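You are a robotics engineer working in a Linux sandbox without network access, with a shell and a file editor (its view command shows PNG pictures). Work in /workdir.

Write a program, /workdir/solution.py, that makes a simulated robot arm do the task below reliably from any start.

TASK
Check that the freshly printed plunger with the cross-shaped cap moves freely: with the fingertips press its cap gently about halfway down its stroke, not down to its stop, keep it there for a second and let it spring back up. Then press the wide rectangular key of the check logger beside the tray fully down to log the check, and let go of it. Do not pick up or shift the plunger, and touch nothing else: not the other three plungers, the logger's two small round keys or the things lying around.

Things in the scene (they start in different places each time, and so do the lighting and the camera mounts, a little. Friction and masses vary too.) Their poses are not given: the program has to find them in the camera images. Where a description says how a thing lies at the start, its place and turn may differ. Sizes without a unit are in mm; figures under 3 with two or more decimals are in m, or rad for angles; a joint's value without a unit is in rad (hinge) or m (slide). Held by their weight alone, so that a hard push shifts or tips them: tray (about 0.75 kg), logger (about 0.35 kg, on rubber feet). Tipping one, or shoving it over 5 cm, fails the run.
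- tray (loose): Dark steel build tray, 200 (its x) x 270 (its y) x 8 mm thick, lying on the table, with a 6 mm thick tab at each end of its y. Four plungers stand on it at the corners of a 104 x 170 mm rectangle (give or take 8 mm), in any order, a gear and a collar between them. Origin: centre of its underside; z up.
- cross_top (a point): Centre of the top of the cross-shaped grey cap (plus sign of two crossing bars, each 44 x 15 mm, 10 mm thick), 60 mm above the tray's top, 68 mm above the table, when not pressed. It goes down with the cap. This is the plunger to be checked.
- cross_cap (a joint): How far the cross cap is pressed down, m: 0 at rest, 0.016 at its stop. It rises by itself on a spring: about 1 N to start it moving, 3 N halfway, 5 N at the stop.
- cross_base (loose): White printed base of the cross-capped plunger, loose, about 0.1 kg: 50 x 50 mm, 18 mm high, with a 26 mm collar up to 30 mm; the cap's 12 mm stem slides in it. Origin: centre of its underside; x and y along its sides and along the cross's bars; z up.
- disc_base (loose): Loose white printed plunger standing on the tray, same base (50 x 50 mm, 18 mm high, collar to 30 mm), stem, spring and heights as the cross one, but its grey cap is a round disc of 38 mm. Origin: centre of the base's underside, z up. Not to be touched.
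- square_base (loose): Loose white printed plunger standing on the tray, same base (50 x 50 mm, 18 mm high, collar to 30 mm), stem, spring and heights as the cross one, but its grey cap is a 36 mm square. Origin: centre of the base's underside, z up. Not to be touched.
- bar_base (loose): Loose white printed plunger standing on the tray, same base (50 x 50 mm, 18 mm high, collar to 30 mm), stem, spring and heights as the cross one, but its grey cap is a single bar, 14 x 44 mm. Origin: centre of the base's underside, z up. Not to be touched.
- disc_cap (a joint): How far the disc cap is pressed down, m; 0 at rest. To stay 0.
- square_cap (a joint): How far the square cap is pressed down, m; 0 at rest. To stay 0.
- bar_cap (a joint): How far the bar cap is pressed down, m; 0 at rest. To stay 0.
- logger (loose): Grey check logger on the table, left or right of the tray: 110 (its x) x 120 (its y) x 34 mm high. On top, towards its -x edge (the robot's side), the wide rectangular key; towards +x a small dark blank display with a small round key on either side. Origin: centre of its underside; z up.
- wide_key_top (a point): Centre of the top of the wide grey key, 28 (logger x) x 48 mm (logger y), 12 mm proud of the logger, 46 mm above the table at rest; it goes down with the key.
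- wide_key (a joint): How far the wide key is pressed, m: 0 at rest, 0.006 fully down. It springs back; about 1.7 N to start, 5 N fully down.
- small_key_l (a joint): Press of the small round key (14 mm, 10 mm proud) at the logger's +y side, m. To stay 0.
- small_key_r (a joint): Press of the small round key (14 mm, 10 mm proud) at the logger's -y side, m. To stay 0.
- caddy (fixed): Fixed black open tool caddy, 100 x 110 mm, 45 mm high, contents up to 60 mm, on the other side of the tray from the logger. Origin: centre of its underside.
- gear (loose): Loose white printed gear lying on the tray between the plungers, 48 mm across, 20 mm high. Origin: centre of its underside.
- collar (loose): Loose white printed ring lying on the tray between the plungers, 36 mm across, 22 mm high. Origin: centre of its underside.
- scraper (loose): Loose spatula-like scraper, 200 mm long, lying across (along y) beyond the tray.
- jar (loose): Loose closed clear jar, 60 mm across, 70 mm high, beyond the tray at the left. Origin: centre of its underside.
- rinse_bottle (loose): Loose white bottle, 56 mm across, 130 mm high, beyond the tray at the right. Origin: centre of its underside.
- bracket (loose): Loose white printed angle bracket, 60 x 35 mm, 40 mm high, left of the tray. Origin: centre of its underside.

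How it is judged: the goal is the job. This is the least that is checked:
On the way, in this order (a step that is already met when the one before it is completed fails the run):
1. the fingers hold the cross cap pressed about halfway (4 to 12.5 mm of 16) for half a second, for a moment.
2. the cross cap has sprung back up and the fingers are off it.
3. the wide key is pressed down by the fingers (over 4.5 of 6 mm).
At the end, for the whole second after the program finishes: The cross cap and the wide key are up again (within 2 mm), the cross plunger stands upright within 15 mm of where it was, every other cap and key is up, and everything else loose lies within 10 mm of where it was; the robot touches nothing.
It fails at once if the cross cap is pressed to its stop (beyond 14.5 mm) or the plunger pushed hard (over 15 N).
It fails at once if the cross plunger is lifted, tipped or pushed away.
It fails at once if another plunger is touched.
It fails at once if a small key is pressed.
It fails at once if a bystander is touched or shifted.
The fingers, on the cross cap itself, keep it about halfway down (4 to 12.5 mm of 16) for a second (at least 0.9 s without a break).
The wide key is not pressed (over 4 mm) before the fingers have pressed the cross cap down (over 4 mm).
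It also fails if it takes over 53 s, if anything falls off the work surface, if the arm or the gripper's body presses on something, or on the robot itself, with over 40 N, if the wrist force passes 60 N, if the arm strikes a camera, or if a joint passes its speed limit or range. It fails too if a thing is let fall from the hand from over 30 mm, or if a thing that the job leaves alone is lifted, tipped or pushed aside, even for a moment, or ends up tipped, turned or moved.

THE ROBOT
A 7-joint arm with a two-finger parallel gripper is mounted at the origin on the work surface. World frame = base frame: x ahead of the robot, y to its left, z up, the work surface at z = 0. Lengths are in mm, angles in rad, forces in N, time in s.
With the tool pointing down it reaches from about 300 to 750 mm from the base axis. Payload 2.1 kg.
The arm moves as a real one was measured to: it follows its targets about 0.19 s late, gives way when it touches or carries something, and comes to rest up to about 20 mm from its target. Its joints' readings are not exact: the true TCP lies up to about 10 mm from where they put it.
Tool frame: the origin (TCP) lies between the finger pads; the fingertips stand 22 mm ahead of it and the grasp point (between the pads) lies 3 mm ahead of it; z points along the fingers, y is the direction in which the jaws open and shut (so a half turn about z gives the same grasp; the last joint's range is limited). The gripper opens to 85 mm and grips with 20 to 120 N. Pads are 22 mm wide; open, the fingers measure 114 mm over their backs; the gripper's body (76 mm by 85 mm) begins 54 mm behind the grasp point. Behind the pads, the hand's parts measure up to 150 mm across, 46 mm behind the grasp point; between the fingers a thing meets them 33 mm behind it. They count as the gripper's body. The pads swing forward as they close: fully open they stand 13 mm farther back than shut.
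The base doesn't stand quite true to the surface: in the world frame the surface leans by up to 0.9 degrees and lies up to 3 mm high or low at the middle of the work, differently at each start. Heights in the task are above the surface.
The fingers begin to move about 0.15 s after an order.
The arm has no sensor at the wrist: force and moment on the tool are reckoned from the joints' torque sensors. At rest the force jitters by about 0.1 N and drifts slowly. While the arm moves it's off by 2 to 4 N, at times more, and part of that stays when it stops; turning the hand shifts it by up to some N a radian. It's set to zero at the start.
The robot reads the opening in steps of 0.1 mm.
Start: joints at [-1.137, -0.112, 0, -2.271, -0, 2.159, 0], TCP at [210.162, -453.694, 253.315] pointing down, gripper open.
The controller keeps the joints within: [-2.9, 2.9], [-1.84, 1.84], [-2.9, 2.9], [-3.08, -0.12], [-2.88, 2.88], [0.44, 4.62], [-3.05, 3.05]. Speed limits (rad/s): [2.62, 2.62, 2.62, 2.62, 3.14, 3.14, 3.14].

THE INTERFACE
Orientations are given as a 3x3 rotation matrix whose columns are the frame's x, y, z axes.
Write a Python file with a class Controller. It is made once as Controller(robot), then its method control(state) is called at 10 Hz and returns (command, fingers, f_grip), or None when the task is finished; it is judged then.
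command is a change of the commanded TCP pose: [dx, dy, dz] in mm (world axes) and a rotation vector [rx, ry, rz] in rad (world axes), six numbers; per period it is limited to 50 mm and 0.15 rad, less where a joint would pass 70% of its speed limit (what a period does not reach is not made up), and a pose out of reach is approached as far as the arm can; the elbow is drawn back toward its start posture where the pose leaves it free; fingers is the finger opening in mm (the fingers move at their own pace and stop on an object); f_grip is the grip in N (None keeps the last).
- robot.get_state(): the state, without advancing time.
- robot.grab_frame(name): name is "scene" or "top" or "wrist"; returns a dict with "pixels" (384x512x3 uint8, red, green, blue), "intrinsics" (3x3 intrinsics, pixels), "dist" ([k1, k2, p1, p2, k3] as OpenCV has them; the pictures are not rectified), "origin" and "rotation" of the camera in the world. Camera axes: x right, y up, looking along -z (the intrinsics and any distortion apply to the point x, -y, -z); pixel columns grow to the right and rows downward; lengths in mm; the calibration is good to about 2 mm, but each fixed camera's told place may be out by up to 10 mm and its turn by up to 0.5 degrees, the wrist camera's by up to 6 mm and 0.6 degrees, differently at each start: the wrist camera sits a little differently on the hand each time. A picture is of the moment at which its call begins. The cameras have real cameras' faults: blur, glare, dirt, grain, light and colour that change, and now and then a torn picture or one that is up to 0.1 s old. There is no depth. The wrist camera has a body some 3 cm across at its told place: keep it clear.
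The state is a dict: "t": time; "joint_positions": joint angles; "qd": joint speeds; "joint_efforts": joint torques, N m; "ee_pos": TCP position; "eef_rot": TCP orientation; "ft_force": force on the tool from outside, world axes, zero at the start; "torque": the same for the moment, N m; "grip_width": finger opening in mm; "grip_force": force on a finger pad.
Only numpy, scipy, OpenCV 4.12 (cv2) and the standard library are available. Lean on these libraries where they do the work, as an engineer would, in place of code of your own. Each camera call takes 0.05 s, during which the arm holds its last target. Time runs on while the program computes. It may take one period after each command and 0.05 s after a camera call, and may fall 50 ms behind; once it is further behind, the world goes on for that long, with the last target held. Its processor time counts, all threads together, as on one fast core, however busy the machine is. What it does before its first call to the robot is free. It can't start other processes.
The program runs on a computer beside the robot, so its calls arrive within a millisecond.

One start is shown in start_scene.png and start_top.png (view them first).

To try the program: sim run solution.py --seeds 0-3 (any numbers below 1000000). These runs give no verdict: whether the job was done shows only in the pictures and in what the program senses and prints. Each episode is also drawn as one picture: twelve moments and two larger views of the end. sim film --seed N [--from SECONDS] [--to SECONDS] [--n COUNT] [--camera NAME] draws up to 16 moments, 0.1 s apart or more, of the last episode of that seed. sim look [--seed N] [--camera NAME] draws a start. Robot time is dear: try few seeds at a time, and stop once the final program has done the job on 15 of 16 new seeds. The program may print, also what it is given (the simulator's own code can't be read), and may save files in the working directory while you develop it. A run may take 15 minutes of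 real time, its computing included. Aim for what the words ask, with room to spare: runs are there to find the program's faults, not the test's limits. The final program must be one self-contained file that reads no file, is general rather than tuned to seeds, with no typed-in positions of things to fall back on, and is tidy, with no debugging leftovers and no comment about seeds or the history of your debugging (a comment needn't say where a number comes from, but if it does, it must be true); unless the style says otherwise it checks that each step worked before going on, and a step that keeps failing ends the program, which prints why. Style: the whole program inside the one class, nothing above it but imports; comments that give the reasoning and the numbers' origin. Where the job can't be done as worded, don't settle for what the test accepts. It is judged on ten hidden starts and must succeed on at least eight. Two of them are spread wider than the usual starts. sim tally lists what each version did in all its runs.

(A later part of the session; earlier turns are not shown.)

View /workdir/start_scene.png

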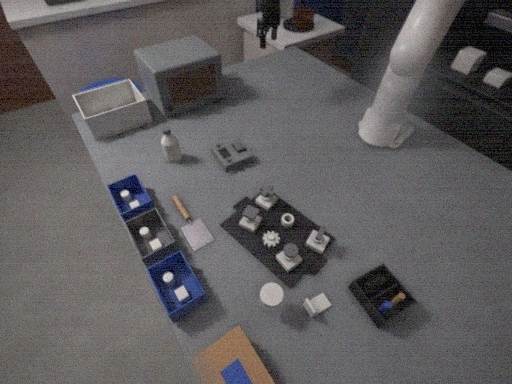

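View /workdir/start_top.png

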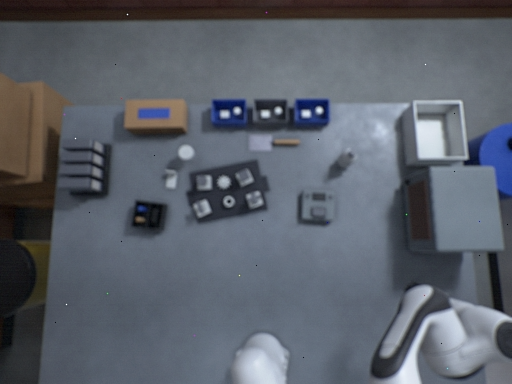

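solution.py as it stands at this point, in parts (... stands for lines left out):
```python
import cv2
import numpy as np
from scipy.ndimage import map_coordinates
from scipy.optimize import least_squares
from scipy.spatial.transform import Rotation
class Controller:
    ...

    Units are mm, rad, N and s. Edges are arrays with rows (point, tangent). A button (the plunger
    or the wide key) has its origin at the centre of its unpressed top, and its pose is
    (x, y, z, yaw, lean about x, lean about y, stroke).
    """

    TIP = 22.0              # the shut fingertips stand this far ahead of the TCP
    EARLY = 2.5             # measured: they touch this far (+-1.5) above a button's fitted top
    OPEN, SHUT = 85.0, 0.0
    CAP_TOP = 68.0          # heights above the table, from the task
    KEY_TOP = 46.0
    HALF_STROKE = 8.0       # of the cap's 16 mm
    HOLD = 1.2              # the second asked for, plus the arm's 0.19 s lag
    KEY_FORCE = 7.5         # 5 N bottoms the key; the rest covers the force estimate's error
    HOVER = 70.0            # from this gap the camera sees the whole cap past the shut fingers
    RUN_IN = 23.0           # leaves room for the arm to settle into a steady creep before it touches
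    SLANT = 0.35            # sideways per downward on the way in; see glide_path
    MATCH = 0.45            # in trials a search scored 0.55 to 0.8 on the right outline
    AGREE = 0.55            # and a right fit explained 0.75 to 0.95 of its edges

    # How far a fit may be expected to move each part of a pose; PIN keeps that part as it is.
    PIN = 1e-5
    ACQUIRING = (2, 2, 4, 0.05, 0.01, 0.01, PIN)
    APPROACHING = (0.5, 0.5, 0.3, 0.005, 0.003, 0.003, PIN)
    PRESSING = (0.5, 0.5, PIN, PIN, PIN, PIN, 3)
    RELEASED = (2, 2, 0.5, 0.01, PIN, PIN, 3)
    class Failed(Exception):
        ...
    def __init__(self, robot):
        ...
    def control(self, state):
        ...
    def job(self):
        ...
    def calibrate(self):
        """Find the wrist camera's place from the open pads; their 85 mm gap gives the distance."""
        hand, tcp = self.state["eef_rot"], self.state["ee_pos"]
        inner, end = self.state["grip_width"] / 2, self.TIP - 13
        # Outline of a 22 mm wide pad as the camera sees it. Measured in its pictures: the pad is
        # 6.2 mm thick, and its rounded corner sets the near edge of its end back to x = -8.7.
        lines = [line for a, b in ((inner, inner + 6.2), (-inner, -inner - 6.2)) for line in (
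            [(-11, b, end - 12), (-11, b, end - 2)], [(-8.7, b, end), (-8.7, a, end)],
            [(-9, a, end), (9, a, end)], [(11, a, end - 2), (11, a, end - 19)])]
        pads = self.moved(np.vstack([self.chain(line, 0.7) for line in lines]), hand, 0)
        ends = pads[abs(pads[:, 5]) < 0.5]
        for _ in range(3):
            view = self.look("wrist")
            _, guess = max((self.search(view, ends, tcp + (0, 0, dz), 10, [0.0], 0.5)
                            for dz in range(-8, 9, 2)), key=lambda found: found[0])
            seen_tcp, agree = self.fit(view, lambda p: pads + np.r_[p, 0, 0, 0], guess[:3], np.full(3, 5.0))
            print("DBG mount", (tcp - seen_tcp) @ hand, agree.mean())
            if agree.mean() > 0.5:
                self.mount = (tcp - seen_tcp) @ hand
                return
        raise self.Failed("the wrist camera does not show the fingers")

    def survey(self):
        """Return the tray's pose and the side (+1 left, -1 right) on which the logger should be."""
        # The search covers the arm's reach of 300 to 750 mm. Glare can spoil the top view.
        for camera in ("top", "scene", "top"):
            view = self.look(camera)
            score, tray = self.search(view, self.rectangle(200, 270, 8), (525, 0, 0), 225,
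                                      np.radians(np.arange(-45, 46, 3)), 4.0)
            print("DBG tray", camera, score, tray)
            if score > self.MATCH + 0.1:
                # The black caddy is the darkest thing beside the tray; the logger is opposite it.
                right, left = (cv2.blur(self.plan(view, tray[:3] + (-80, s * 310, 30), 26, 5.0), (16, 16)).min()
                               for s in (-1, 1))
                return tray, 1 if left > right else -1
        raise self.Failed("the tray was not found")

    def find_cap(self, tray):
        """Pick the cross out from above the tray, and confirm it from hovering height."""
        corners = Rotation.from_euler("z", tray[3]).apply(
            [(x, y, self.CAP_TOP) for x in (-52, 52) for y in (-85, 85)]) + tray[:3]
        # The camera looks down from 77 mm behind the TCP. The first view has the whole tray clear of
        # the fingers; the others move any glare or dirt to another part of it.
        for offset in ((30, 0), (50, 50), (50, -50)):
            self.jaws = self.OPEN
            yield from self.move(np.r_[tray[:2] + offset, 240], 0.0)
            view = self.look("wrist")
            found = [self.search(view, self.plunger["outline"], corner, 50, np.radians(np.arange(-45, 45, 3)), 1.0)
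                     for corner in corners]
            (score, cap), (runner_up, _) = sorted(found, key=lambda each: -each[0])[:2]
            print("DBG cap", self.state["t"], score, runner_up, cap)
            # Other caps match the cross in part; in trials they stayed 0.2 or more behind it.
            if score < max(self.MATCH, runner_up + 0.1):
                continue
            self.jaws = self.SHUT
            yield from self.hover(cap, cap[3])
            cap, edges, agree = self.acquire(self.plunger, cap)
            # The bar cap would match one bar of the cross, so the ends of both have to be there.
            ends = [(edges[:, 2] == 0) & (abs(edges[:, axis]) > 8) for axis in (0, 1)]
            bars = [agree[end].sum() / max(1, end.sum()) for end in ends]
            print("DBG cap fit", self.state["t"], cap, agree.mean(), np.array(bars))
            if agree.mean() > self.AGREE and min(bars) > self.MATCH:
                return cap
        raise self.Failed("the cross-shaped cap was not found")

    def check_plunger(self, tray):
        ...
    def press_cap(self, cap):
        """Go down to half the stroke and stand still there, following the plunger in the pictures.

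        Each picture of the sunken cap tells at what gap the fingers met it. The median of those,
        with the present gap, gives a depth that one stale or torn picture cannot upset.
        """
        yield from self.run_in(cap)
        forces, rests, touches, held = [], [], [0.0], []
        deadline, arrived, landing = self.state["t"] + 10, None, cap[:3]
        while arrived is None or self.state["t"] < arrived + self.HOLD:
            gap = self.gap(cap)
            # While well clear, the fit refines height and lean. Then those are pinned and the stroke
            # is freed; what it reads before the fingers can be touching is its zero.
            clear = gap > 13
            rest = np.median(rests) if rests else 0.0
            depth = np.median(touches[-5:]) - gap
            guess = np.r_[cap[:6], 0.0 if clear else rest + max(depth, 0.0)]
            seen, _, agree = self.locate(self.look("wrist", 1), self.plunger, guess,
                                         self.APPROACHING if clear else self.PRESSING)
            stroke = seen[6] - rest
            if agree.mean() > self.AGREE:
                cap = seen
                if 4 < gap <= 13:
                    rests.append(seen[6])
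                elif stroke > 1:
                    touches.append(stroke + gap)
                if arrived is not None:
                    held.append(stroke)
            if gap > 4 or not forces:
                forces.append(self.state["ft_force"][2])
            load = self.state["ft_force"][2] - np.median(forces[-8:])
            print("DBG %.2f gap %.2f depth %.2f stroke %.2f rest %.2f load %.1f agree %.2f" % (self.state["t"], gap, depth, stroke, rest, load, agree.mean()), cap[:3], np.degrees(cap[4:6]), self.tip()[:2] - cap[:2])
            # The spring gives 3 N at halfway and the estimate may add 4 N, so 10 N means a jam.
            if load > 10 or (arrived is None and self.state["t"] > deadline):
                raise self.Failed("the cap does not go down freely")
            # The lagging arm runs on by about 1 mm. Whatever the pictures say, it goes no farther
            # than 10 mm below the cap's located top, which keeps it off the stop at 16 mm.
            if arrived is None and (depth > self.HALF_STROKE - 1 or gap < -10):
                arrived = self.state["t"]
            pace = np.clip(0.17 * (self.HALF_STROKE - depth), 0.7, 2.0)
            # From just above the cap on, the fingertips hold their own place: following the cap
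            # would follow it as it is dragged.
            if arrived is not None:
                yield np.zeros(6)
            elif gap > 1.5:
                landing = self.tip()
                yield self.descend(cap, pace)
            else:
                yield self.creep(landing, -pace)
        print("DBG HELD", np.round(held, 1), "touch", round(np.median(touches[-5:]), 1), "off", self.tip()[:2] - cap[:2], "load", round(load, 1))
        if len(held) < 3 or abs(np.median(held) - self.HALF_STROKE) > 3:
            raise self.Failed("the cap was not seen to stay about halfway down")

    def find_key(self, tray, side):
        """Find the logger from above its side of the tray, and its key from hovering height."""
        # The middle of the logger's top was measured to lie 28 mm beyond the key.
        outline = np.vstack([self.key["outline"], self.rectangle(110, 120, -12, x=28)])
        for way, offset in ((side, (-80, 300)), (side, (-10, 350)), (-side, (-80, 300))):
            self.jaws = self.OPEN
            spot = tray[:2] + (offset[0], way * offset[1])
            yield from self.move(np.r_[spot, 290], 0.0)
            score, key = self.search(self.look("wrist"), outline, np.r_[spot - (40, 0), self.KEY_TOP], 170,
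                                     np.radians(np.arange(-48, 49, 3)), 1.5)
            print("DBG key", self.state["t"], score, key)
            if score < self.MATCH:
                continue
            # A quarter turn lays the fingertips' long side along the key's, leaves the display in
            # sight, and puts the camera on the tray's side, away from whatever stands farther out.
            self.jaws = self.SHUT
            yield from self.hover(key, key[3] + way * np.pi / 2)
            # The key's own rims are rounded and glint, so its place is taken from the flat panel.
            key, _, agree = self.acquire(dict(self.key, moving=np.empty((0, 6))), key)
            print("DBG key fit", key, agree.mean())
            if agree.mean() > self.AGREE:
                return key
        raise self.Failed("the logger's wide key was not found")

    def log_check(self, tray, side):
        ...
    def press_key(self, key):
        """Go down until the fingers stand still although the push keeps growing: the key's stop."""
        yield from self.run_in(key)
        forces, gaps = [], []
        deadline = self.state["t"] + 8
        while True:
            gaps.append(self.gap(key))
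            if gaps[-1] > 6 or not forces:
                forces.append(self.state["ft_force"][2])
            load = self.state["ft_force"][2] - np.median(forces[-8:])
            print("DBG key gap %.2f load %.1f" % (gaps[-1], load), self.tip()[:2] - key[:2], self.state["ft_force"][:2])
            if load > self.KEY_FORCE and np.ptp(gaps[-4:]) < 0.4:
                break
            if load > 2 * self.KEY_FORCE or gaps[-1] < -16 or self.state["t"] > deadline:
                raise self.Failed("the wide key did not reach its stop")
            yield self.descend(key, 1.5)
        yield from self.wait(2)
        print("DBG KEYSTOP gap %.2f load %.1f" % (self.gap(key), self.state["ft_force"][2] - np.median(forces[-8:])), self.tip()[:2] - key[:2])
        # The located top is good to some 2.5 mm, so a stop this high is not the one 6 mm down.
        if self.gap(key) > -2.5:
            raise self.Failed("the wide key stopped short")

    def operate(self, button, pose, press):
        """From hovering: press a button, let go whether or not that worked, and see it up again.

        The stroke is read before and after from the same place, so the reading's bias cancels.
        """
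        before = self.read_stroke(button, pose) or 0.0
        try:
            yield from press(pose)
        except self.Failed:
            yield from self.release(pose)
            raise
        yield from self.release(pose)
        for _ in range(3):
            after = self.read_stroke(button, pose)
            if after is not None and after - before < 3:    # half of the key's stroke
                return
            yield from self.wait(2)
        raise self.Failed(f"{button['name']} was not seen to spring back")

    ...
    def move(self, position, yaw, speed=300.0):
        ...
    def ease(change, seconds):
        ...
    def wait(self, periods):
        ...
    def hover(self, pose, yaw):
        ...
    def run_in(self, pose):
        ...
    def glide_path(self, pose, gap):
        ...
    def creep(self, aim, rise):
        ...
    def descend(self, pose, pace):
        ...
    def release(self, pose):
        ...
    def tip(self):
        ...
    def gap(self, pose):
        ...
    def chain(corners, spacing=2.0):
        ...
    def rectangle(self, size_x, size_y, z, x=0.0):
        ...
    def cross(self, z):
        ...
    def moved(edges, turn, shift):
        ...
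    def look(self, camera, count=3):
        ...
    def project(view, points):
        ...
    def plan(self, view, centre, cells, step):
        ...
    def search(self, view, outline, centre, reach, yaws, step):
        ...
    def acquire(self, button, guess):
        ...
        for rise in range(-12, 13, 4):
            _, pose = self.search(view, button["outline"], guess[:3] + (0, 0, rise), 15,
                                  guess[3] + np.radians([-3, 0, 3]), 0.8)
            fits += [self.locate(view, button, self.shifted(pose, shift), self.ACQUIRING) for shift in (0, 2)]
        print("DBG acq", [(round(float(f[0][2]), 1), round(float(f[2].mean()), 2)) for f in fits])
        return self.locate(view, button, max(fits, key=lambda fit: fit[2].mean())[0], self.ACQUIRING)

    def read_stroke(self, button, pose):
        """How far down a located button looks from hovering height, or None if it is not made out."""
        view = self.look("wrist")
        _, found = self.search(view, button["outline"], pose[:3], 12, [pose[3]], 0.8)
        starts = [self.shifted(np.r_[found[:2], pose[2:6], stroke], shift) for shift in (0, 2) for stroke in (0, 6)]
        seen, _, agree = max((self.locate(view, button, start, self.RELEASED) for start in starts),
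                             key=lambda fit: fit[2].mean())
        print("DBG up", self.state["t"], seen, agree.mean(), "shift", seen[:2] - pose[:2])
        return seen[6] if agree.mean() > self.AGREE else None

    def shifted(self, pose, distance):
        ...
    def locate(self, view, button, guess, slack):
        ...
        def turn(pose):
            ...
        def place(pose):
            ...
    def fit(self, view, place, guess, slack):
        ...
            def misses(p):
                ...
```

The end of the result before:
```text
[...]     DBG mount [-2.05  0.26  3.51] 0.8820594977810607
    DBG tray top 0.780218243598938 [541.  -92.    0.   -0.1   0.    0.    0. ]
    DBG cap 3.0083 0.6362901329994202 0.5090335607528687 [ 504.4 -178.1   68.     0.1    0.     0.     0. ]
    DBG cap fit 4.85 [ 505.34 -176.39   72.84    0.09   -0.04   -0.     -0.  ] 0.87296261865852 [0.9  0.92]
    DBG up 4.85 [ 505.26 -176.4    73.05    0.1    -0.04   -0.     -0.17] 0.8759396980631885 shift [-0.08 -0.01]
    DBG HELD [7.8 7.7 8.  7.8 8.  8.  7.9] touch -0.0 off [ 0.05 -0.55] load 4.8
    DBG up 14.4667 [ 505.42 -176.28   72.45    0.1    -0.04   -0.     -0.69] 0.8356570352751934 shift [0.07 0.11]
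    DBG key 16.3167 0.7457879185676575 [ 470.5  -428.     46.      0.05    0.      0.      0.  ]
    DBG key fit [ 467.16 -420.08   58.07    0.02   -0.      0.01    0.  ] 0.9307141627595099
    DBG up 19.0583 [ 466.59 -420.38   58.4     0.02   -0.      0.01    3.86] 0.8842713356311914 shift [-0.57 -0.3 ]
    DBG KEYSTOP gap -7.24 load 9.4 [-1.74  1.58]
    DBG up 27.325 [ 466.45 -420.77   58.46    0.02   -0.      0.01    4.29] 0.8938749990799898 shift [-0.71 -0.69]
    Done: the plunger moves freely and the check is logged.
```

```bash
cd /workdir; python3 - <<'E'
import re,numpy as np
for b in open('o.txt').read().split('\nseed '):
    g=np.array([float(x) for x in re.findall(r'DBG key gap (\S+)',b)])
    if len(g): print(b[:8],np.round(-np.diff(g),1)[-26:], g[-1])
    g=re.findall(r'DBG [\d.]+ gap.*agree (\S+)',b)
    if g: print('   min agree',min(map(float,g)))
E
sim film --seed 29 --from 9 --to 28 --n 12 --camera scene
```

```text
seed 23: [0.7 1.  1.3 1.5 1.6 1.6 1.5 1.5 1.5 1.5 1.5 1.5 1.5 1.5 0.6 0.2 0.5 0.8
 1.  0.9 0.8 0.8 0.7 0.  0.  0.1] -4.35
   min agree 0.81
24: ran  [1.4 1.3 1.2 1.1 1.2 1.3 1.5 1.5 1.5 1.6 1.5 1.5 1.5 1.5 0.7 0.2 0.5 0.8
 1.  0.9 0.8 0.8 0.7 0.  0.  0.1] -8.25
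   min agree 0.66
26: ran  [1.6 1.6 1.6 1.5 1.5 1.5 1.5 1.5 1.5 1.5 1.4 1.5 1.4 1.5 0.8 0.1 0.4 0.8
 1.  0.9 0.8 0.8 0.8 0.1 0.  0. ] -8.74
   min agree 0.81
27: ran  [2.4 1.  0.5 0.9 1.3 1.6 1.7 1.6 1.5 1.4 1.5 1.4 1.5 1.5 0.6 0.2 0.4 0.8
 1.  0.9 0.8 0.8 0.7 0.  0.  0.1] -1.91
   min agree 0.8
28: ran  [ 1.1  1.4  1.5  1.6  1.5  1.5  1.5  1.5  1.5  1.5  1.5  1.5  1.5  1.4
  1.3  0.6  0.4  0.7  0.9  1.   0.9  0.9  0.5 -0.   0.   0.1] -6.97
   min agree 0.79
29: ran  [ 2.3  2.2  2.1  1.9  1.7  1.5  1.4  1.1  0.9  0.7  0.5  0.4  0.2  0.
  0.   0.2  0.7  1.   1.   0.8  0.8  0.8  0.8  0.1 -0.   0. ] -7.2
   min agree 0.8
picture: /workdir/pics/part_1_29.png
```

View /workdir/pics/part_1_29.png

```bash
cd /workdir; awk '/^seed 29:/,0' o.txt | grep "key gap"
```

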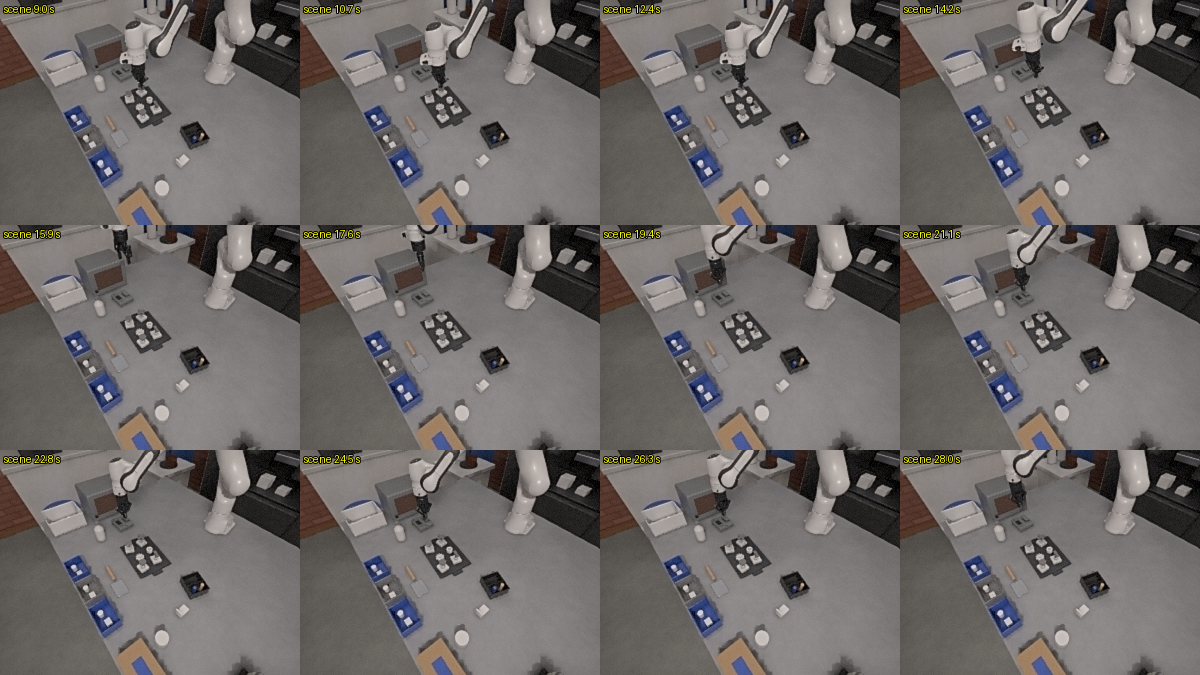

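```text
    DBG key gap 27.39 load 0.0 [12.84 -8.33] [ 0.05 -0.8 ]
    DBG key gap 24.28 load -0.4 [11.75 -6.93] [0.66 0.04]
    DBG key gap 22.48 load 0.0 [11.01 -6.32] [ 1.26 -0.77]
    DBG key gap 20.66 load 0.2 [ 9.96 -6.  ] [ 0.58 -1.08]
    DBG key gap 18.57 load 0.9 [ 8.46 -5.73] [ 1.24 -0.87]
    DBG key gap 16.25 load -0.1 [ 6.76 -5.37] [ 0.51 -1.99]
    DBG key gap 13.90 load 0.0 [ 5.08 -4.88] [ 0.32 -1.09]
    DBG key gap 11.66 load -0.6 [ 3.66 -4.2 ] [ 1.06 -1.31]
    DBG key gap 9.59 load -1.6 [ 2.51 -3.38] [-0.17 -2.1 ]
    DBG key gap 7.70 load -1.3 [ 1.65 -2.42] [ 1.97 -1.53]
    DBG key gap 5.97 load 0.4 [ 1.  -1.4] [ 0.75 -0.78]
    DBG key gap 4.42 load 0.7 [ 0.41 -0.47] [ 0.61 -0.76]
    DBG key gap 3.06 load 0.7 [-0.1   0.33] [ 1.08 -0.46]
    DBG key gap 1.93 load 0.8 [-0.55  0.95] [ 1.27 -0.43]
    DBG key gap 1.03 load 0.1 [-0.97  1.36] [ 1.08 -0.8 ]
    DBG key gap 0.32 load 0.2 [-1.34  1.6 ] [ 0.23 -1.11]
    DBG key gap -0.20 load 0.6 [-1.61  1.73] [ 1.08 -0.72]
    DBG key gap -0.60 load 1.0 [-1.83  1.79] [ 0.9  -0.62]
    DBG key gap -0.83 load 2.9 [-1.88  1.8 ] [ 0.91 -0.93]
    DBG key gap -0.85 load 3.1 [-1.88  1.78] [ 0.85 -0.79]
    DBG key gap -0.87 load 3.2 [-1.87  1.76] [ 0.57 -0.67]
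    DBG key gap -1.11 load 3.5 [-1.87  1.77] [ 0.98 -0.88]
    DBG key gap -1.85 load 3.6 [-1.87  1.74] [1.   0.14]
    DBG key gap -2.88 load 2.8 [-1.85  1.73] [-0.19  0.37]
    DBG key gap -3.85 load 4.1 [-1.84  1.71] [ 1.37 -0.62]
    DBG key gap -4.69 load 4.1 [-1.83  1.71] [ 1.32 -0.29]
    DBG key gap -5.45 load 5.4 [-1.83  1.69] [-0.18  0.05]
    DBG key gap -6.23 load 4.7 [-1.83  1.68] [-0.49 -0.51]
    DBG key gap -7.04 load 5.1 [-1.81  1.67] [-1.05  0.39]
    DBG key gap -7.15 load 7.6 [-1.76  1.61] [-2.41  1.94]
    DBG key gap -7.15 load 7.8 [-1.76  1.6 ] [-2.42  1.69]
    DBG key gap -7.20 load 8.4 [-1.76  1.61] [-2.57  1.75]
```

```bash
cd /workdir; cp solution.py dbg_version.py; python3 - <<'E'
s=open('solution.py').read()
s=''.join(l for l in s.splitlines(True) if 'print("DBG' not in l)
def sub(a,b,new):
    global s
    i=s.index(a);j=s.index(b,i);s=s[:i]+new+s[j:]
def rep(a,b):
    global s
    assert a in s,a
    s=s.replace(a,b)
sub('        # The located top is good','    def operate','''        # The key's preload brakes the soft arm to under half its pace, which marks the first touch.
        # From there a full press is 6 mm, less the up to 1 mm gone within that period.
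        touch = next(now for last, now in zip(gaps, gaps[1:]) if last - now < 0.9 and now < 8 or now == gaps[-1])
        if touch - gaps[-1] < 4:
            raise self.Failed("the wide key stopped short of its stroke")
        print(f"The wide key went to its stop: {touch - gaps[-1]:.1f} mm after the touch, {load:.0f} N.")

''')
rep("forces, rests, touches, held = [], [], [0.0], []","forces, agreements, rests, touches, held = [], [], [], [0.0], []")
rep('''            if agree.mean() > self.AGREE:
                cap = seen
''','''            agreements.append(agree.mean())
            if agreements[-1] > 0.8 * np.median(agreements):    # else the picture is spoilt
                cap = seen
''')
rep('''halfway down")
''','''halfway down")
        print(f"The cross cap was held {min(held):.1f} to {max(held):.1f} mm down for {self.HOLD} s.")
''')
rep("AGREE = 0.55            # and a right fit explained 0.75 to 0.95 of its edges","AGREE = 0.5             # and a right fit explained 0.65 to 0.95 of its edges")
rep("scored 0.55 to 0.8 on","scored 0.6 to 0.9 on")
rep("they stayed 0.2 or more behind it","they stayed 0.13 or more behind it")
rep("runner_up + 0.1)","runner_up + 0.08)")
rep("# measured: they touch this far (+-1.5) above","# measured: on average they touch this far above")
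rep("before = self.read_stroke(button, pose) or 0.0","before, _ = self.inspect(button, pose)")
sub('            after = self.read_stroke','                return\n','''            after, agreement = self.inspect(button, pose)
            if agreement > self.AGREE and after[6] - before[6] < 3:    # half of the key's stroke
                shift = np.linalg.norm(after[:2] - before[:2])
                print(f"{button['name'].capitalize()} is up again, {shift:.1f} mm from where it stood.")
''')
rep("def read_stroke","def inspect")
rep("How far down a located button looks from hovering height, or None if it is not made out.","A located button's pose, stroke included, and the fit's agreement, from hovering height.")
rep("return seen[6] if agree.mean() > self.AGREE else None","return seen, agree.mean()")
open('solution.py','w').write(s)
E
cat solution.py
```

```text
import cv2
import numpy as np
from scipy.ndimage import map_coordinates
from scipy.optimize import least_squares
from scipy.spatial.transform import Rotation


class Controller:
    """Presses the cross plunger halfway with the shut fingertips, then the logger's wide key.

    The fixed cameras only say where to look. Whatever is touched is located by fitting its edges
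    in the wrist camera, which is first calibrated on the fingers, so the errors of the joint
    readings and of the camera's mount drop out. The force estimate wanders by as much as the
    plunger's spring gives, so the cap's stroke is measured in the pictures, against its own base.

    Units are mm, rad, N and s. Edges are arrays with rows (point, tangent). A button (the plunger
    or the wide key) has its origin at the centre of its unpressed top, and its pose is
    (x, y, z, yaw, lean about x, lean about y, stroke).
    """

    TIP = 22.0              # the shut fingertips stand this far ahead of the TCP
    EARLY = 2.5             # measured: on average they touch this far above a button's fitted top
    OPEN, SHUT = 85.0, 0.0
    CAP_TOP = 68.0          # heights above the table, from the task
    KEY_TOP = 46.0
    HALF_STROKE = 8.0       # of the cap's 16 mm
    HOLD = 1.2              # the second asked for, plus the arm's 0.19 s lag
    KEY_FORCE = 7.5         # 5 N bottoms the key; the rest covers the force estimate's error
    HOVER = 70.0            # from this gap the camera sees the whole cap past the shut fingers
    RUN_IN = 23.0           # leaves room for the arm to settle into a steady creep before it touches
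    SLANT = 0.35            # sideways per downward on the way in; see glide_path
    MATCH = 0.45            # in trials a search scored 0.6 to 0.9 on the right outline
    AGREE = 0.5             # and a right fit explained 0.65 to 0.95 of its edges

    # How far a fit may be expected to move each part of a pose; PIN keeps that part as it is.
    PIN = 1e-5
    ACQUIRING = (2, 2, 4, 0.05, 0.01, 0.01, PIN)
    APPROACHING = (0.5, 0.5, 0.3, 0.005, 0.003, 0.003, PIN)
    PRESSING = (0.5, 0.5, PIN, PIN, PIN, PIN, 3)
    RELEASED = (2, 2, 0.5, 0.01, PIN, PIN, 3)

    class Failed(Exception):
        """A step did not work, and trying again did not help or would not be safe."""

    def __init__(self, robot):
        cv2.setNumThreads(1)
        self.robot = robot
        self.state = None
        self.jaws = self.OPEN
        self.mount = np.zeros(3)    # correction of the wrist camera's told place, tool axes
        # A button has a level outline to search for, edges that stay still or move with its stroke,
        # and boxes (size x, size y, bottom, top, moves) that can hide them. Sizes are the task's.
        self.plunger = {
            "name": "the cross cap",
            "outline": self.cross(0),
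            "still": np.vstack([self.rectangle(50, 50, -42), self.rectangle(50, 50, -60)]),
            "moving": np.vstack([self.cross(0), self.cross(-10)]),
            "solids": [(50, 50, -60, -42, 0), (26, 26, -42, -30, 0), (12, 12, -30, -10, 1),
                       (44, 15, -10, 0, 1), (15, 44, -10, 0, 1)]}
        # The dark frame round the key and the display were measured in wrist camera pictures.
        panel = np.vstack([self.rectangle(34, 55, -12), self.rectangle(31, 51.5, -12, x=58.5)])
        self.key = {"name": "the wide key", "outline": panel, "still": panel,
                    "moving": self.rectangle(28, 48, 0), "solids": [(28, 48, -18, 0, 1)]}
        self.steps = self.job()

    def control(self, state):
        self.state = state
        command = next(self.steps, None)
        return None if command is None else (command, self.jaws, 20.0)

    # ------------------------------------------------------------------ the job

    def job(self):
        try:
            self.calibrate()
            tray, side = self.survey()
            try:
                yield from self.check_plunger(tray)
            except self.Failed as reason:
                # A second check does no harm, whereas a second press of the key would log twice.
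                print(f"Trying again: {reason}.")
                yield from self.check_plunger(tray)
            yield from self.log_check(tray, side)
            print("Done: the plunger moves freely and the check is logged.")
        except self.Failed as reason:
            print(f"Stopped: {reason}.")

    def calibrate(self):
        """Find the wrist camera's place from the open pads; their 85 mm gap gives the distance."""
        hand, tcp = self.state["eef_rot"], self.state["ee_pos"]
        inner, end = self.state["grip_width"] / 2, self.TIP - 13
        # Outline of a 22 mm wide pad as the camera sees it. Measured in its pictures: the pad is
        # 6.2 mm thick, and its rounded corner sets the near edge of its end back to x = -8.7.
        lines = [line for a, b in ((inner, inner + 6.2), (-inner, -inner - 6.2)) for line in (
            [(-11, b, end - 12), (-11, b, end - 2)], [(-8.7, b, end), (-8.7, a, end)],
            [(-9, a, end), (9, a, end)], [(11, a, end - 2), (11, a, end - 19)])]
        pads = self.moved(np.vstack([self.chain(line, 0.7) for line in lines]), hand, 0)
        ends = pads[abs(pads[:, 5]) < 0.5]
        for _ in range(3):
            view = self.look("wrist")
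            _, guess = max((self.search(view, ends, tcp + (0, 0, dz), 10, [0.0], 0.5)
                            for dz in range(-8, 9, 2)), key=lambda found: found[0])
            seen_tcp, agree = self.fit(view, lambda p: pads + np.r_[p, 0, 0, 0], guess[:3], np.full(3, 5.0))
            if agree.mean() > 0.5:
                self.mount = (tcp - seen_tcp) @ hand
                return
        raise self.Failed("the wrist camera does not show the fingers")

    def survey(self):
        """Return the tray's pose and the side (+1 left, -1 right) on which the logger should be."""
        # The search covers the arm's reach of 300 to 750 mm. Glare can spoil the top view.
        for camera in ("top", "scene", "top"):
            view = self.look(camera)
            score, tray = self.search(view, self.rectangle(200, 270, 8), (525, 0, 0), 225,
                                      np.radians(np.arange(-45, 46, 3)), 4.0)
            if score > self.MATCH + 0.1:
                # The black caddy is the darkest thing beside the tray; the logger is opposite it.
                right, left = (cv2.blur(self.plan(view, tray[:3] + (-80, s * 310, 30), 26, 5.0), (16, 16)).min()
                               for s in (-1, 1))
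                return tray, 1 if left > right else -1
        raise self.Failed("the tray was not found")

    def find_cap(self, tray):
        """Pick the cross out from above the tray, and confirm it from hovering height."""
        corners = Rotation.from_euler("z", tray[3]).apply(
            [(x, y, self.CAP_TOP) for x in (-52, 52) for y in (-85, 85)]) + tray[:3]
        # The camera looks down from 77 mm behind the TCP. The first view has the whole tray clear of
        # the fingers; the others move any glare or dirt to another part of it.
        for offset in ((30, 0), (50, 50), (50, -50)):
            self.jaws = self.OPEN
            yield from self.move(np.r_[tray[:2] + offset, 240], 0.0)
            view = self.look("wrist")
            found = [self.search(view, self.plunger["outline"], corner, 50, np.radians(np.arange(-45, 45, 3)), 1.0)
                     for corner in corners]
            (score, cap), (runner_up, _) = sorted(found, key=lambda each: -each[0])[:2]
            # Other caps match the cross in part; in trials they stayed 0.13 or more behind it.
            if score < max(self.MATCH, runner_up + 0.08):
                continue
            self.jaws = self.SHUT
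            yield from self.hover(cap, cap[3])
            cap, edges, agree = self.acquire(self.plunger, cap)
            # The bar cap would match one bar of the cross, so the ends of both have to be there.
            ends = [(edges[:, 2] == 0) & (abs(edges[:, axis]) > 8) for axis in (0, 1)]
            bars = [agree[end].sum() / max(1, end.sum()) for end in ends]
            if agree.mean() > self.AGREE and min(bars) > self.MATCH:
                return cap
        raise self.Failed("the cross-shaped cap was not found")

    def check_plunger(self, tray):
        """Press the cap halfway, keep it there, let go and see that it is up again."""
        cap = yield from self.find_cap(tray)
        yield from self.operate(self.plunger, cap, self.press_cap)

    def press_cap(self, cap):
        """Go down to half the stroke and stand still there, following the plunger in the pictures.

        Each picture of the sunken cap tells at what gap the fingers met it. The median of those,
        with the present gap, gives a depth that one stale or torn picture cannot upset.
        """
        yield from self.run_in(cap)
        forces, agreements, rests, touches, held = [], [], [], [0.0], []
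        deadline, arrived, landing = self.state["t"] + 10, None, cap[:3]
        while arrived is None or self.state["t"] < arrived + self.HOLD:
            gap = self.gap(cap)
            # While well clear, the fit refines height and lean. Then those are pinned and the stroke
            # is freed; what it reads before the fingers can be touching is its zero.
            clear = gap > 13
            rest = np.median(rests) if rests else 0.0
            depth = np.median(touches[-5:]) - gap
            guess = np.r_[cap[:6], 0.0 if clear else rest + max(depth, 0.0)]
            seen, _, agree = self.locate(self.look("wrist", 1), self.plunger, guess,
                                         self.APPROACHING if clear else self.PRESSING)
            stroke = seen[6] - rest
            agreements.append(agree.mean())
            if agreements[-1] > 0.8 * np.median(agreements):    # else the picture is spoilt
                cap = seen
                if 4 < gap <= 13:
                    rests.append(seen[6])
                elif stroke > 1:
                    touches.append(stroke + gap)
                if arrived is not None:
                    held.append(stroke)
            if gap > 4 or not forces:
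                forces.append(self.state["ft_force"][2])
            load = self.state["ft_force"][2] - np.median(forces[-8:])
            # The spring gives 3 N at halfway and the estimate may add 4 N, so 10 N means a jam.
            if load > 10 or (arrived is None and self.state["t"] > deadline):
                raise self.Failed("the cap does not go down freely")
            # The lagging arm runs on by about 1 mm. Whatever the pictures say, it goes no farther
            # than 10 mm below the cap's located top, which keeps it off the stop at 16 mm.
            if arrived is None and (depth > self.HALF_STROKE - 1 or gap < -10):
                arrived = self.state["t"]
            pace = np.clip(0.17 * (self.HALF_STROKE - depth), 0.7, 2.0)
            # From just above the cap on, the fingertips hold their own place: following the cap
            # would follow it as it is dragged.
            if arrived is not None:
                yield np.zeros(6)
            elif gap > 1.5:
                landing = self.tip()
                yield self.descend(cap, pace)
            else:
                yield self.creep(landing, -pace)
        if len(held) < 3 or abs(np.median(held) - self.HALF_STROKE) > 3:
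            raise self.Failed("the cap was not seen to stay about halfway down")
        print(f"The cross cap was held {min(held):.1f} to {max(held):.1f} mm down for {self.HOLD} s.")

    def find_key(self, tray, side):
        """Find the logger from above its side of the tray, and its key from hovering height."""
        # The middle of the logger's top was measured to lie 28 mm beyond the key.
        outline = np.vstack([self.key["outline"], self.rectangle(110, 120, -12, x=28)])
        for way, offset in ((side, (-80, 300)), (side, (-10, 350)), (-side, (-80, 300))):
            self.jaws = self.OPEN
            spot = tray[:2] + (offset[0], way * offset[1])
            yield from self.move(np.r_[spot, 290], 0.0)
            score, key = self.search(self.look("wrist"), outline, np.r_[spot - (40, 0), self.KEY_TOP], 170,
                                     np.radians(np.arange(-48, 49, 3)), 1.5)
            if score < self.MATCH:
                continue
            # A quarter turn lays the fingertips' long side along the key's, leaves the display in
            # sight, and puts the camera on the tray's side, away from whatever stands farther out.
            self.jaws = self.SHUT
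            yield from self.hover(key, key[3] + way * np.pi / 2)
            # The key's own rims are rounded and glint, so its place is taken from the flat panel.
            key, _, agree = self.acquire(dict(self.key, moving=np.empty((0, 6))), key)
            if agree.mean() > self.AGREE:
                return key
        raise self.Failed("the logger's wide key was not found")

    def log_check(self, tray, side):
        """Press the wide key to its stop, let go and see that it is up again."""
        key = yield from self.find_key(tray, side)
        yield from self.operate(self.key, key, self.press_key)

    def press_key(self, key):
        """Go down until the fingers stand still although the push keeps growing: the key's stop."""
        yield from self.run_in(key)
        forces, gaps = [], []
        deadline = self.state["t"] + 8
        while True:
            gaps.append(self.gap(key))
            if gaps[-1] > 6 or not forces:
                forces.append(self.state["ft_force"][2])
            load = self.state["ft_force"][2] - np.median(forces[-8:])
            if load > self.KEY_FORCE and np.ptp(gaps[-4:]) < 0.4:
                break
            if load > 2 * self.KEY_FORCE or gaps[-1] < -16 or self.state["t"] > deadline:
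                raise self.Failed("the wide key did not reach its stop")
            yield self.descend(key, 1.5)
        yield from self.wait(2)
        # The key's preload brakes the soft arm to under half its pace, which marks the first touch.
        # From there a full press is 6 mm, less the up to 1 mm gone within that period.
        touch = next(now for last, now in zip(gaps, gaps[1:]) if last - now < 0.9 and now < 8 or now == gaps[-1])
        if touch - gaps[-1] < 4:
            raise self.Failed("the wide key stopped short of its stroke")
        print(f"The wide key went to its stop: {touch - gaps[-1]:.1f} mm after the touch, {load:.0f} N.")

    def operate(self, button, pose, press):
        """From hovering: press a button, let go whether or not that worked, and see it up again.

        The stroke is read before and after from the same place, so the reading's bias cancels.
        """
        before, _ = self.inspect(button, pose)
        try:
            yield from press(pose)
        except self.Failed:
            yield from self.release(pose)
            raise
        yield from self.release(pose)
        for _ in range(3):
            after, agreement = self.inspect(button, pose)
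            if agreement > self.AGREE and after[6] - before[6] < 3:    # half of the key's stroke
                shift = np.linalg.norm(after[:2] - before[:2])
                print(f"{button['name'].capitalize()} is up again, {shift:.1f} mm from where it stood.")
                return
            yield from self.wait(2)
        raise self.Failed(f"{button['name']} was not seen to spring back")

    # ------------------------------------------------------------------ motion

    def move(self, position, yaw, speed=300.0):
        """Go smoothly to a pose with the tool down, then rest while the lagging arm catches up."""
        shift = position - self.state["ee_pos"]
        goal = Rotation.from_euler("xz", (np.pi, yaw))
        spin = (goal * Rotation.from_matrix(self.state["eef_rot"]).inv()).as_rotvec()
        seconds = max(np.linalg.norm(shift) / speed + 0.3, np.linalg.norm(spin) / 0.8)
        yield from self.ease(np.r_[shift, spin], seconds)
        yield from self.wait(5)

    @staticmethod
    def ease(change, seconds):
        """Spread a change of pose over the periods, starting and ending at rest."""
        for share in np.diff(0.5 - 0.5 * np.cos(np.linspace(0, np.pi, int(10 * seconds) + 2))):
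            yield share * change

    def wait(self, periods):
        for _ in range(periods):
            yield np.zeros(6)

    def hover(self, pose, yaw):
        yield from self.move(self.glide_path(pose, self.HOVER) + (0, 0, self.TIP), yaw, speed=200.0)

    def run_in(self, pose):
        """Come down from hovering to where the slow approach begins."""
        yield from self.ease(np.r_[self.glide_path(pose, self.RUN_IN) - self.tip(), 0, 0, 0], 0.8)

    def glide_path(self, pose, gap):
        """Where the fingertips should be at a gap: on a slant towards the base, the last 4 mm plumb.

        Coming in from outside leaves the elbow's friction holding against the press. Otherwise the
        elbow gives way at once and the fingers drag the loose plunger outwards.
        """
        out = self.SLANT * max(gap - 4, 0) * pose[:2] / np.linalg.norm(pose[:2])
        return pose[:3] + np.r_[out, gap + self.EARLY]

    def creep(self, aim, rise):
        """One vertical step that also steers the fingertips to aim; the gain suits the arm's lag."""
        return np.r_[np.clip(0.3 * (aim - self.tip())[:2], -2, 2), rise, 0, 0, 0]

    def descend(self, pose, pace):
        """One step down the glide path, aiming three steps ahead to make up for creep's gain."""
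        return self.creep(self.glide_path(pose, self.gap(pose) - 3 * pace), -pace)

    def release(self, pose):
        """Let a button come up under the fingers without dragging it, and return to hovering.

        When the arm reverses, its joints break free one after another, and the fingertips would
        slide up to 8 mm outwards. The first command takes up that slack, as measured on this arm
        (6.5 mm inwards, 7 mm up, 0.022 rad of pitch), and steering takes care of the rest.
        """
        start = self.tip()
        out = start[:2] / np.linalg.norm(start[:2])
        yield np.r_[-6.5 * out, 7, -0.022 * out[1], 0.022 * out[0], 0]
        for _ in range(40):
            if self.tip()[2] > start[2] + self.HALF_STROKE + 1.5:
                break
            yield self.creep(start, 1.5)
        yield from self.ease(np.r_[self.glide_path(pose, self.HOVER) - self.tip(), 0, 0, 0], 1.0)
        yield from self.wait(4)

    def tip(self):
        return self.state["ee_pos"] + self.TIP * self.state["eef_rot"][:, 2]

    def gap(self, pose):
        """Height of the fingertips above a button's unpressed top."""
        return self.tip()[2] - pose[2] - self.EARLY

    # ------------------------------------------------------------------ shapes

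    @staticmethod
    def chain(corners, spacing=2.0):
        """Edges along a line through 3D corners, leaving out the corners themselves."""
        corners = np.array(corners, float)
        rows = []
        for a, b in zip(corners, corners[1:]):
            length = np.linalg.norm(b - a)
            points = np.linspace(a, b, max(3, round(length / spacing) + 1))[1:-1]
            rows += [np.r_[point, (b - a) / length] for point in points]
        return np.array(rows)

    def rectangle(self, size_x, size_y, z, x=0.0):
        signs = ((1, 1), (-1, 1), (-1, -1), (1, -1), (1, 1))
        return self.chain([(x + i * size_x / 2, j * size_y / 2, z) for i, j in signs])

    def cross(self, z):
        """Outline of two crossing bars of 44 x 15 mm."""
        arm = self.chain([(7.5, -7.5, z), (22, -7.5, z), (22, 7.5, z), (7.5, 7.5, z)], 1.5)
        return np.vstack([self.moved(arm, turn, 0) for turn in
                          Rotation.from_euler("z", [[0], [90], [180], [270]], degrees=True).as_matrix().round()])

    @staticmethod
    def moved(edges, turn, shift):
        return np.c_[edges[:, :3] @ turn.T + shift, edges[:, 3:] @ turn.T]

    # ------------------------------------------------------------------ vision

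    def look(self, camera, count=3):
        """A view whose picture has its shadows and highlights stretched (a logit curve).

        That keeps edges clear in dim and in overexposed pictures alike; the margin of 25 at each
        end of the range tames the grain. The median of three frames removes a torn one.
        """
        frames = [self.robot.grab_frame(camera) for _ in range(count)]
        grey = np.median([frame["pixels"].mean(axis=2, dtype=np.float32) for frame in frames], axis=0)
        view = dict(frames[-1], grey=cv2.GaussianBlur(np.log((grey + 25) / (280 - grey)), (0, 0), 0.7))
        if camera == "wrist":
            view["origin"] = view["origin"] + self.state["eef_rot"] @ self.mount
        return view

    @staticmethod
    def project(view, points):
        """Pixels of world points. (cv2.projectPoints also works out Jacobians, too slow for plans.)"""
        local = (points - view["origin"]) @ view["rotation"]
        x, y = -local[..., 0] / local[..., 2], local[..., 1] / local[..., 2]
        k1, k2, p1, p2, k3 = view["dist"]
        r2 = x * x + y * y
        radial = 1 + r2 * (k1 + r2 * (k2 + r2 * k3))
        bent = np.stack([x * radial + 2 * p1 * x * y + p2 * (r2 + 2 * x * x),
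                         y * radial + 2 * p2 * x * y + p1 * (r2 + 2 * y * y)], axis=-1)
        return bent @ view["intrinsics"][:2, :2].T + view["intrinsics"][:2, 2]

    def plan(self, view, centre, cells, step):
        """The picture laid onto the level plane through centre; columns run along x, rows along y."""
        ticks = np.arange(-cells, cells + 1) * step
        x, y = np.meshgrid(ticks, ticks)
        pixels = self.project(view, np.dstack([x, y, 0 * x]) + centre).astype(np.float32)
        return cv2.remap(view["grey"], pixels, None, cv2.INTER_LINEAR, borderMode=cv2.BORDER_REPLICATE)

    def search(self, view, outline, centre, reach, yaws, step):
        """Best (score, pose) of a level outline within reach of centre; a perfect match scores 1.

        Gradient directions are compared at doubled angle, so that it does not matter which side of
        an edge is brighter and clutter averages to zero. Contrast beyond 2.5 % a cell adds little.
        """
        size, span = int(np.hypot(*outline[:, :2].T).max() / step) + 2, round(reach / step)
        image = self.plan(view, np.add(centre, (0, 0, outline[0, 2])), span + size, step)
        image = cv2.GaussianBlur(image, (0, 0), 0.8)
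        slope = (cv2.Sobel(image, -1, 1, 0) + 1j * cv2.Sobel(image, -1, 0, 1)) / 8
        field = slope ** 2 / (abs(slope) ** 2 + 0.025 ** 2)
        field = np.dstack([field.real, field.imag]).astype(np.float32)
        found = []
        for yaw in yaws:
            edges = self.moved(outline, Rotation.from_euler("z", yaw).as_matrix(), 0)
            columns, rows = np.rint(edges[:, :2] / step).astype(int).T + size
            normals = (edges[:, 4] - 1j * edges[:, 3]) ** 2
            template = np.zeros((2 * size + 1, 2 * size + 1, 2), np.float32)
            np.add.at(template, (rows, columns), np.c_[normals.real, normals.imag] / len(edges))
            _, score, _, at = cv2.minMaxLoc(cv2.matchTemplate(field, template, cv2.TM_CCORR))
            found.append((score, np.r_[centre[:2] + (np.array(at) - span) * step, centre[2], yaw, 0, 0, 0]))
        return max(found, key=lambda each: each[0])

    def acquire(self, button, guess):
        """Locate a button from hovering height when its own height is still uncertain.

        Table and joint readings together may be out by over 10 mm, and a fit that starts so far off
        can take a lower rim for an upper one. So fits start from a range of heights, each also
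        2 mm farther from the camera, and the one that explains most edges wins.
        """
        view = self.look("wrist")
        fits = []
        for rise in range(-12, 13, 4):
            _, pose = self.search(view, button["outline"], guess[:3] + (0, 0, rise), 15,
                                  guess[3] + np.radians([-3, 0, 3]), 0.8)
            fits += [self.locate(view, button, self.shifted(pose, shift), self.ACQUIRING) for shift in (0, 2)]
        return self.locate(view, button, max(fits, key=lambda fit: fit[2].mean())[0], self.ACQUIRING)

    def inspect(self, button, pose):
        """A located button's pose, stroke included, and the fit's agreement, from hovering height."""
        view = self.look("wrist")
        _, found = self.search(view, button["outline"], pose[:3], 12, [pose[3]], 0.8)
        starts = [self.shifted(np.r_[found[:2], pose[2:6], stroke], shift) for shift in (0, 2) for stroke in (0, 6)]
        seen, _, agree = max((self.locate(view, button, start, self.RELEASED) for start in starts),
                             key=lambda fit: fit[2].mean())
        return seen, agree.mean()

    def shifted(self, pose, distance):
        """The pose slid away from the wrist camera, which is along the tool's x."""
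        return pose + np.r_[distance * self.state["eef_rot"][:2, 0], np.zeros(5)]

    def locate(self, view, button, guess, slack):
        """Refine a button's pose. Returns it, the edges in sight, and how well each was found."""
        edges = np.vstack([button["still"], button["moving"]])
        sinks = np.outer(np.arange(len(edges)) >= len(button["still"]), (0, 0, -1, 0, 0, 0))

        def turn(pose):
            return Rotation.from_euler("zxy", pose[3:6]).as_matrix()

        def place(pose):
            return self.moved(edges + pose[6] * sinks, turn(pose), pose[:3])

        # A point is hidden if its line of sight passes through one of the button's boxes (made
        # 0.2 mm smaller, so that a box does not hide its own rim)...
        points = (edges + guess[6] * sinks)[:, :3]
        sight = (view["origin"] - guess[:3]) @ turn(guess) - points
        hidden = np.zeros(len(edges), bool)
        for size_x, size_y, bottom, top, moves in button["solids"]:
            low = np.array([-size_x / 2, -size_y / 2, bottom - moves * guess[6]]) + 0.2
            high = np.array([size_x / 2, size_y / 2, top - moves * guess[6]]) - 0.2
            cuts = np.sort([(low - points) / sight, (high - points) / sight], axis=0)
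            hidden |= np.maximum(cuts[0].max(axis=1), 0) < cuts[1].min(axis=1)
        # ... or crosses the fingertips' plane behind the shut pads, their backs or their links
        # (their outline there as measured in the pictures, with 2 mm to spare).
        if self.state["grip_width"] < 10:
            eye = (view["origin"] - self.tip()) @ self.state["eef_rot"]
            rays = (place(guess)[:, :3] - view["origin"]) @ self.state["eef_rot"]
            x, y = (eye[:2] - eye[2] * rays[:, :2] / rays[:, 2:]).T
            hidden |= (x > -10.7) & (abs(y) < 9) | (x > -5) & (abs(y) < 19) | (x > 10)
        pose, agree = self.fit(view, lambda p: place(p)[~hidden], guess, np.array(slack))
        return pose, edges[~hidden], agree

    def fit(self, view, place, guess, slack):
        """Fit the world edges place(pose) to the picture, pose staying within about slack of guess.

        Each edge point takes the best brightness step along its normal, within a reach that shrinks
        from round to round. Returns the pose and, for each point, its agreement: 1 right on a clear
        step, falling to 0 for a faint one or one some two pixels away.
        """
        pose = guess
        for reach in (4.0, 2.5, 1.5):
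            edges = place(pose)
            pixels = self.project(view, edges[:, :3])
            along = self.project(view, edges[:, :3] + edges[:, 3:]) - pixels
            normals = along[:, ::-1] * (1, -1) / np.linalg.norm(along, axis=1, keepdims=True)
            ticks = np.arange(-reach - 0.75, reach + 0.8, 0.25)
            at = pixels[:, None] + ticks[:, None] * normals[:, None]
            profile = map_coordinates(view["grey"], [at[..., 1], at[..., 0]], order=1, mode="nearest")
            slope = abs(profile[:, 4:] - profile[:, :-4])
            steps = slope[:, 1:-1] * (slope[:, 1:-1] >= np.maximum(slope[:, 2:], slope[:, :-2]))
            ticks = ticks[3:-3]
            best = (np.sqrt(steps) * np.exp(-0.5 * (ticks / reach) ** 2)).argmax(axis=1)
            contrast = steps[np.arange(len(best)), best]
            weight = contrast / np.hypot(contrast, 0.04)    # steps under 4 % a pixel may be grain
            seen = pixels + ticks[best, None] * normals

            def misses(p):
                return ((self.project(view, place(p)[:, :3]) - seen) * normals).sum(axis=1)

            # arcsinh discounts misses beyond half a pixel: shadows, glints, neighbouring edges.
            pose = least_squares(lambda p: np.r_[weight * np.arcsinh(2 * misses(p)), (p - guess) / slack],
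                                 pose, method="lm", x_scale=slack, ftol=1e-3).x
        return pose, weight * np.exp(-0.5 * misses(pose) ** 2)
```

```bash
cd /workdir; python3 - <<'E'
s=open('solution.py').read()
def rep(a,b):
    global s
    assert a in s,a
    s=s.replace(a,b)
rep("MATCH = 0.45 ","MATCH = 0.55 ")
rep("score > self.MATCH + 0.1","score > self.MATCH")
rep('''they stayed 0.13 or more behind it.
            if score < max(self.MATCH, runner_up + 0.08):''','''they stayed over 0.12 behind it.
            # A lead counts rather than a score, because poor light lowers all four scores.
            if score < runner_up + 0.08:''')
rep("min(bars) > self.MATCH","min(bars) > 0.9 * self.AGREE")
rep('''so the errors of the joint
    readings and of the camera's mount drop out. The force estimate wanders by as much as the
    plunger's spring gives, so the cap's stroke is measured in the pictures, against its own base.''','''so the errors of the joint
    readings and of the camera's mount largely drop out. The force estimate wanders by as much as
    the plunger's spring gives, so the cap's stroke is measured in the pictures, against its base.''')
rep("Contrast beyond 2.5 % a cell adds little.","Slopes saturate above 0.025 a cell,\n        so a few glaring edges cannot outvote a faint but complete outline.")
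rep("# steps under 4 % a pixel may be grain","# much fainter steps may be grain")
rep("brakes the soft arm to under half its pace, which marks the first touch.\n        # From there a full press is 6 mm, less the up to 1 mm gone within that period.\n        touch = next(now for last, now in zip(gaps, gaps[1:]) if last - now < 0.9 and now < 8 or now == gaps[-1])",
"brakes the soft arm well below its 1.5 mm a period, which marks the first\n        # touch. From there a full press is 6 mm, less the up to 1 mm gone within that period.\n        slow = [now for last, now in zip(gaps, gaps[1:]) if last - now < 0.9 and now < 8]\n        touch = slow[0] if slow else gaps[-1]")
rep('''        for way, offset in ((side''','''        # From 290 mm up the camera covers the strip of table beside the tray. The second view shifts
        # any glare; the third allows for the caddy having been mistaken.
        for way, offset in ((side''')
rep("the logger is opposite it.","the logger is opposite it.\n                # On each side a 260 mm square is searched for its darkest 80 mm patch.")
rep('''        """Go smoothly to a pose with the tool down, then rest while the lagging arm catches up."""''','''        """Go smoothly to a pose with the tool down, then rest while the lagging arm catches up.

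        Turning at a mean 0.8 rad/s keeps the peak under the limit of 0.15 rad a period.
        """''')
rep('''            pace = np.clip(''','''            # Slow from 2 to 0.7 mm a step as the goal nears; less would stall in the joints' friction.
            pace = np.clip(''')
rep("as the goal nears; less would stall in the joints' friction.","as the goal nears, so that the lag carries it little further.")
rep("inner, end = self.state[\"grip_width\"] / 2, self.TIP - 13","inner, end = self.state[\"grip_width\"] / 2, self.TIP - 13    # open pads stand 13 mm back")
open('solution.py','w').write(s)
E
awk 'length>116' solution.py; sim run solution.py --seeds 100-103; sim run solution.py --seeds 104-107
```

```text
seed 100: ran (29.22 s, 1.02 s of it while the program computed)
  peaks (forces smoothed over 0.04 s; joint_speed as a share of its limit): {'wrist_N': 13.12, 'joint_speed': 0.38}
  printed:
    The cross cap was held 7.6 to 7.9 mm down for 1.2 s.
    The cross cap is up again, 0.7 mm from where it stood.
    The wide key went to its stop: 5.5 mm after the touch, 11 N.
    The wide key is up again, 0.2 mm from where it stood.
    Done: the plunger moves freely and the check is logged.
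seed 101: ran (30.04 s, 0.99 s of it while the program computed)
  peaks (forces smoothed over 0.04 s; joint_speed as a share of its limit): {'wrist_N': 9.81, 'joint_speed': 0.34}
  printed:
    The cross cap was held 7.5 to 7.8 mm down for 1.2 s.
    The cross cap is up again, 0.3 mm from where it stood.
    The wide key went to its stop: 5.6 mm after the touch, 8 N.
    The wide key is up again, 0.2 mm from where it stood.
    Done: the plunger moves freely and the check is logged.
seed 102: ran (29.97 s, 0.97 s of it while the program computed)
  peaks (forces smoothed over 0.04 s; joint_speed as a share of its limit): {'wrist_N': 13.38, 'joint_speed': 0.35}
  printed:
    The cross cap was held 7.6 to 8.2 mm down for 1.2 s.
    The cross cap is up again, 0.3 mm from where it stood.
    The wide key went to its stop: 5.4 mm after the touch, 12 N.
    The wide key is up again, 0.1 mm from where it stood.
    Done: the plunger moves freely and the check is logged.
seed 103: ran (29.11 s, 0.96 s of it while the program computed)
  peaks (forces smoothed over 0.04 s; joint_speed as a share of its limit): {'wrist_N': 12.58, 'joint_speed': 0.37}
  printed:
    The cross cap was held 7.4 to 7.7 mm down for 1.2 s.
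    The cross cap is up again, 0.3 mm from where it stood.
    The wide key went to its stop: 5.4 mm after the touch, 10 N.
    The wide key is up again, 0.2 mm from where it stood.
    Done: the plunger moves freely and the check is logged.
seed 100 drawn, picture: /workdir/pics/film_32_100.png
seed 101 drawn, picture: /workdir/pics/film_32_101.png
seed 102 drawn, picture: /workdir/pics/film_32_102.png
seed 103 drawn, picture: /workdir/pics/film_32_103.png
4 run
seed 104: ran (29.09 s, 0.84 s of it while the program computed)
  peaks (forces smoothed over 0.04 s; joint_speed as a share of its limit): {'wrist_N': 10.84, 'joint_speed': 0.36}
  printed:
    The cross cap was held 8.0 to 8.4 mm down for 1.2 s.
    The cross cap is up again, 0.4 mm from where it stood.
    The wide key went to its stop: 5.6 mm after the touch, 8 N.
    The wide key is up again, 0.3 mm from where it stood.
    Done: the plunger moves freely and the check is logged.
seed 105: ran (29.47 s, 0.82 s of it while the program computed)
  peaks (forces smoothed over 0.04 s; joint_speed as a share of its limit): {'wrist_N': 10.45, 'joint_speed': 0.34}
  printed:
    The cross cap was held 7.6 to 7.9 mm down for 1.2 s.
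    The cross cap is up again, 0.2 mm from where it stood.
    The wide key went to its stop: 5.7 mm after the touch, 8 N.
    The wide key is up again, 0.4 mm from where it stood.
    Done: the plunger moves freely and the check is logged.
seed 106: ran (31.11 s, 0.96 s of it while the program computed)
  peaks (forces smoothed over 0.04 s; joint_speed as a share of its limit): {'wrist_N': 10.64, 'joint_speed': 0.38}
  printed:
    The cross cap was held 7.5 to 7.8 mm down for 1.2 s.
    The cross cap is up again, 0.1 mm from where it stood.
    The wide key went to its stop: 5.6 mm after the touch, 8 N.
    Stopped: the wide key was not seen to spring back.
seed 107: ran (29.12 s, 0.92 s of it while the program computed)
  peaks (forces smoothed over 0.04 s; joint_speed as a share of its limit): {'wrist_N': 12.25, 'joint_speed': 0.33}
  printed:
    The cross cap was held 7.6 to 8.0 mm down for 1.2 s.
    The cross cap is up again, 0.2 mm from where it stood.
    The wide key went to its stop: 5.4 mm after the touch, 10 N.
    The wide key is up again, 0.2 mm from where it stood.
    Done: the plunger moves freely and the check is logged.
seed 104 drawn, picture: /workdir/pics/film_36_104.png
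seed 105 drawn, picture: /workdir/pics/film_36_105.png
seed 106 drawn, picture: /workdir/pics/film_36_106.png
seed 107 drawn, picture: /workdir/pics/film_36_107.png
4 run
```

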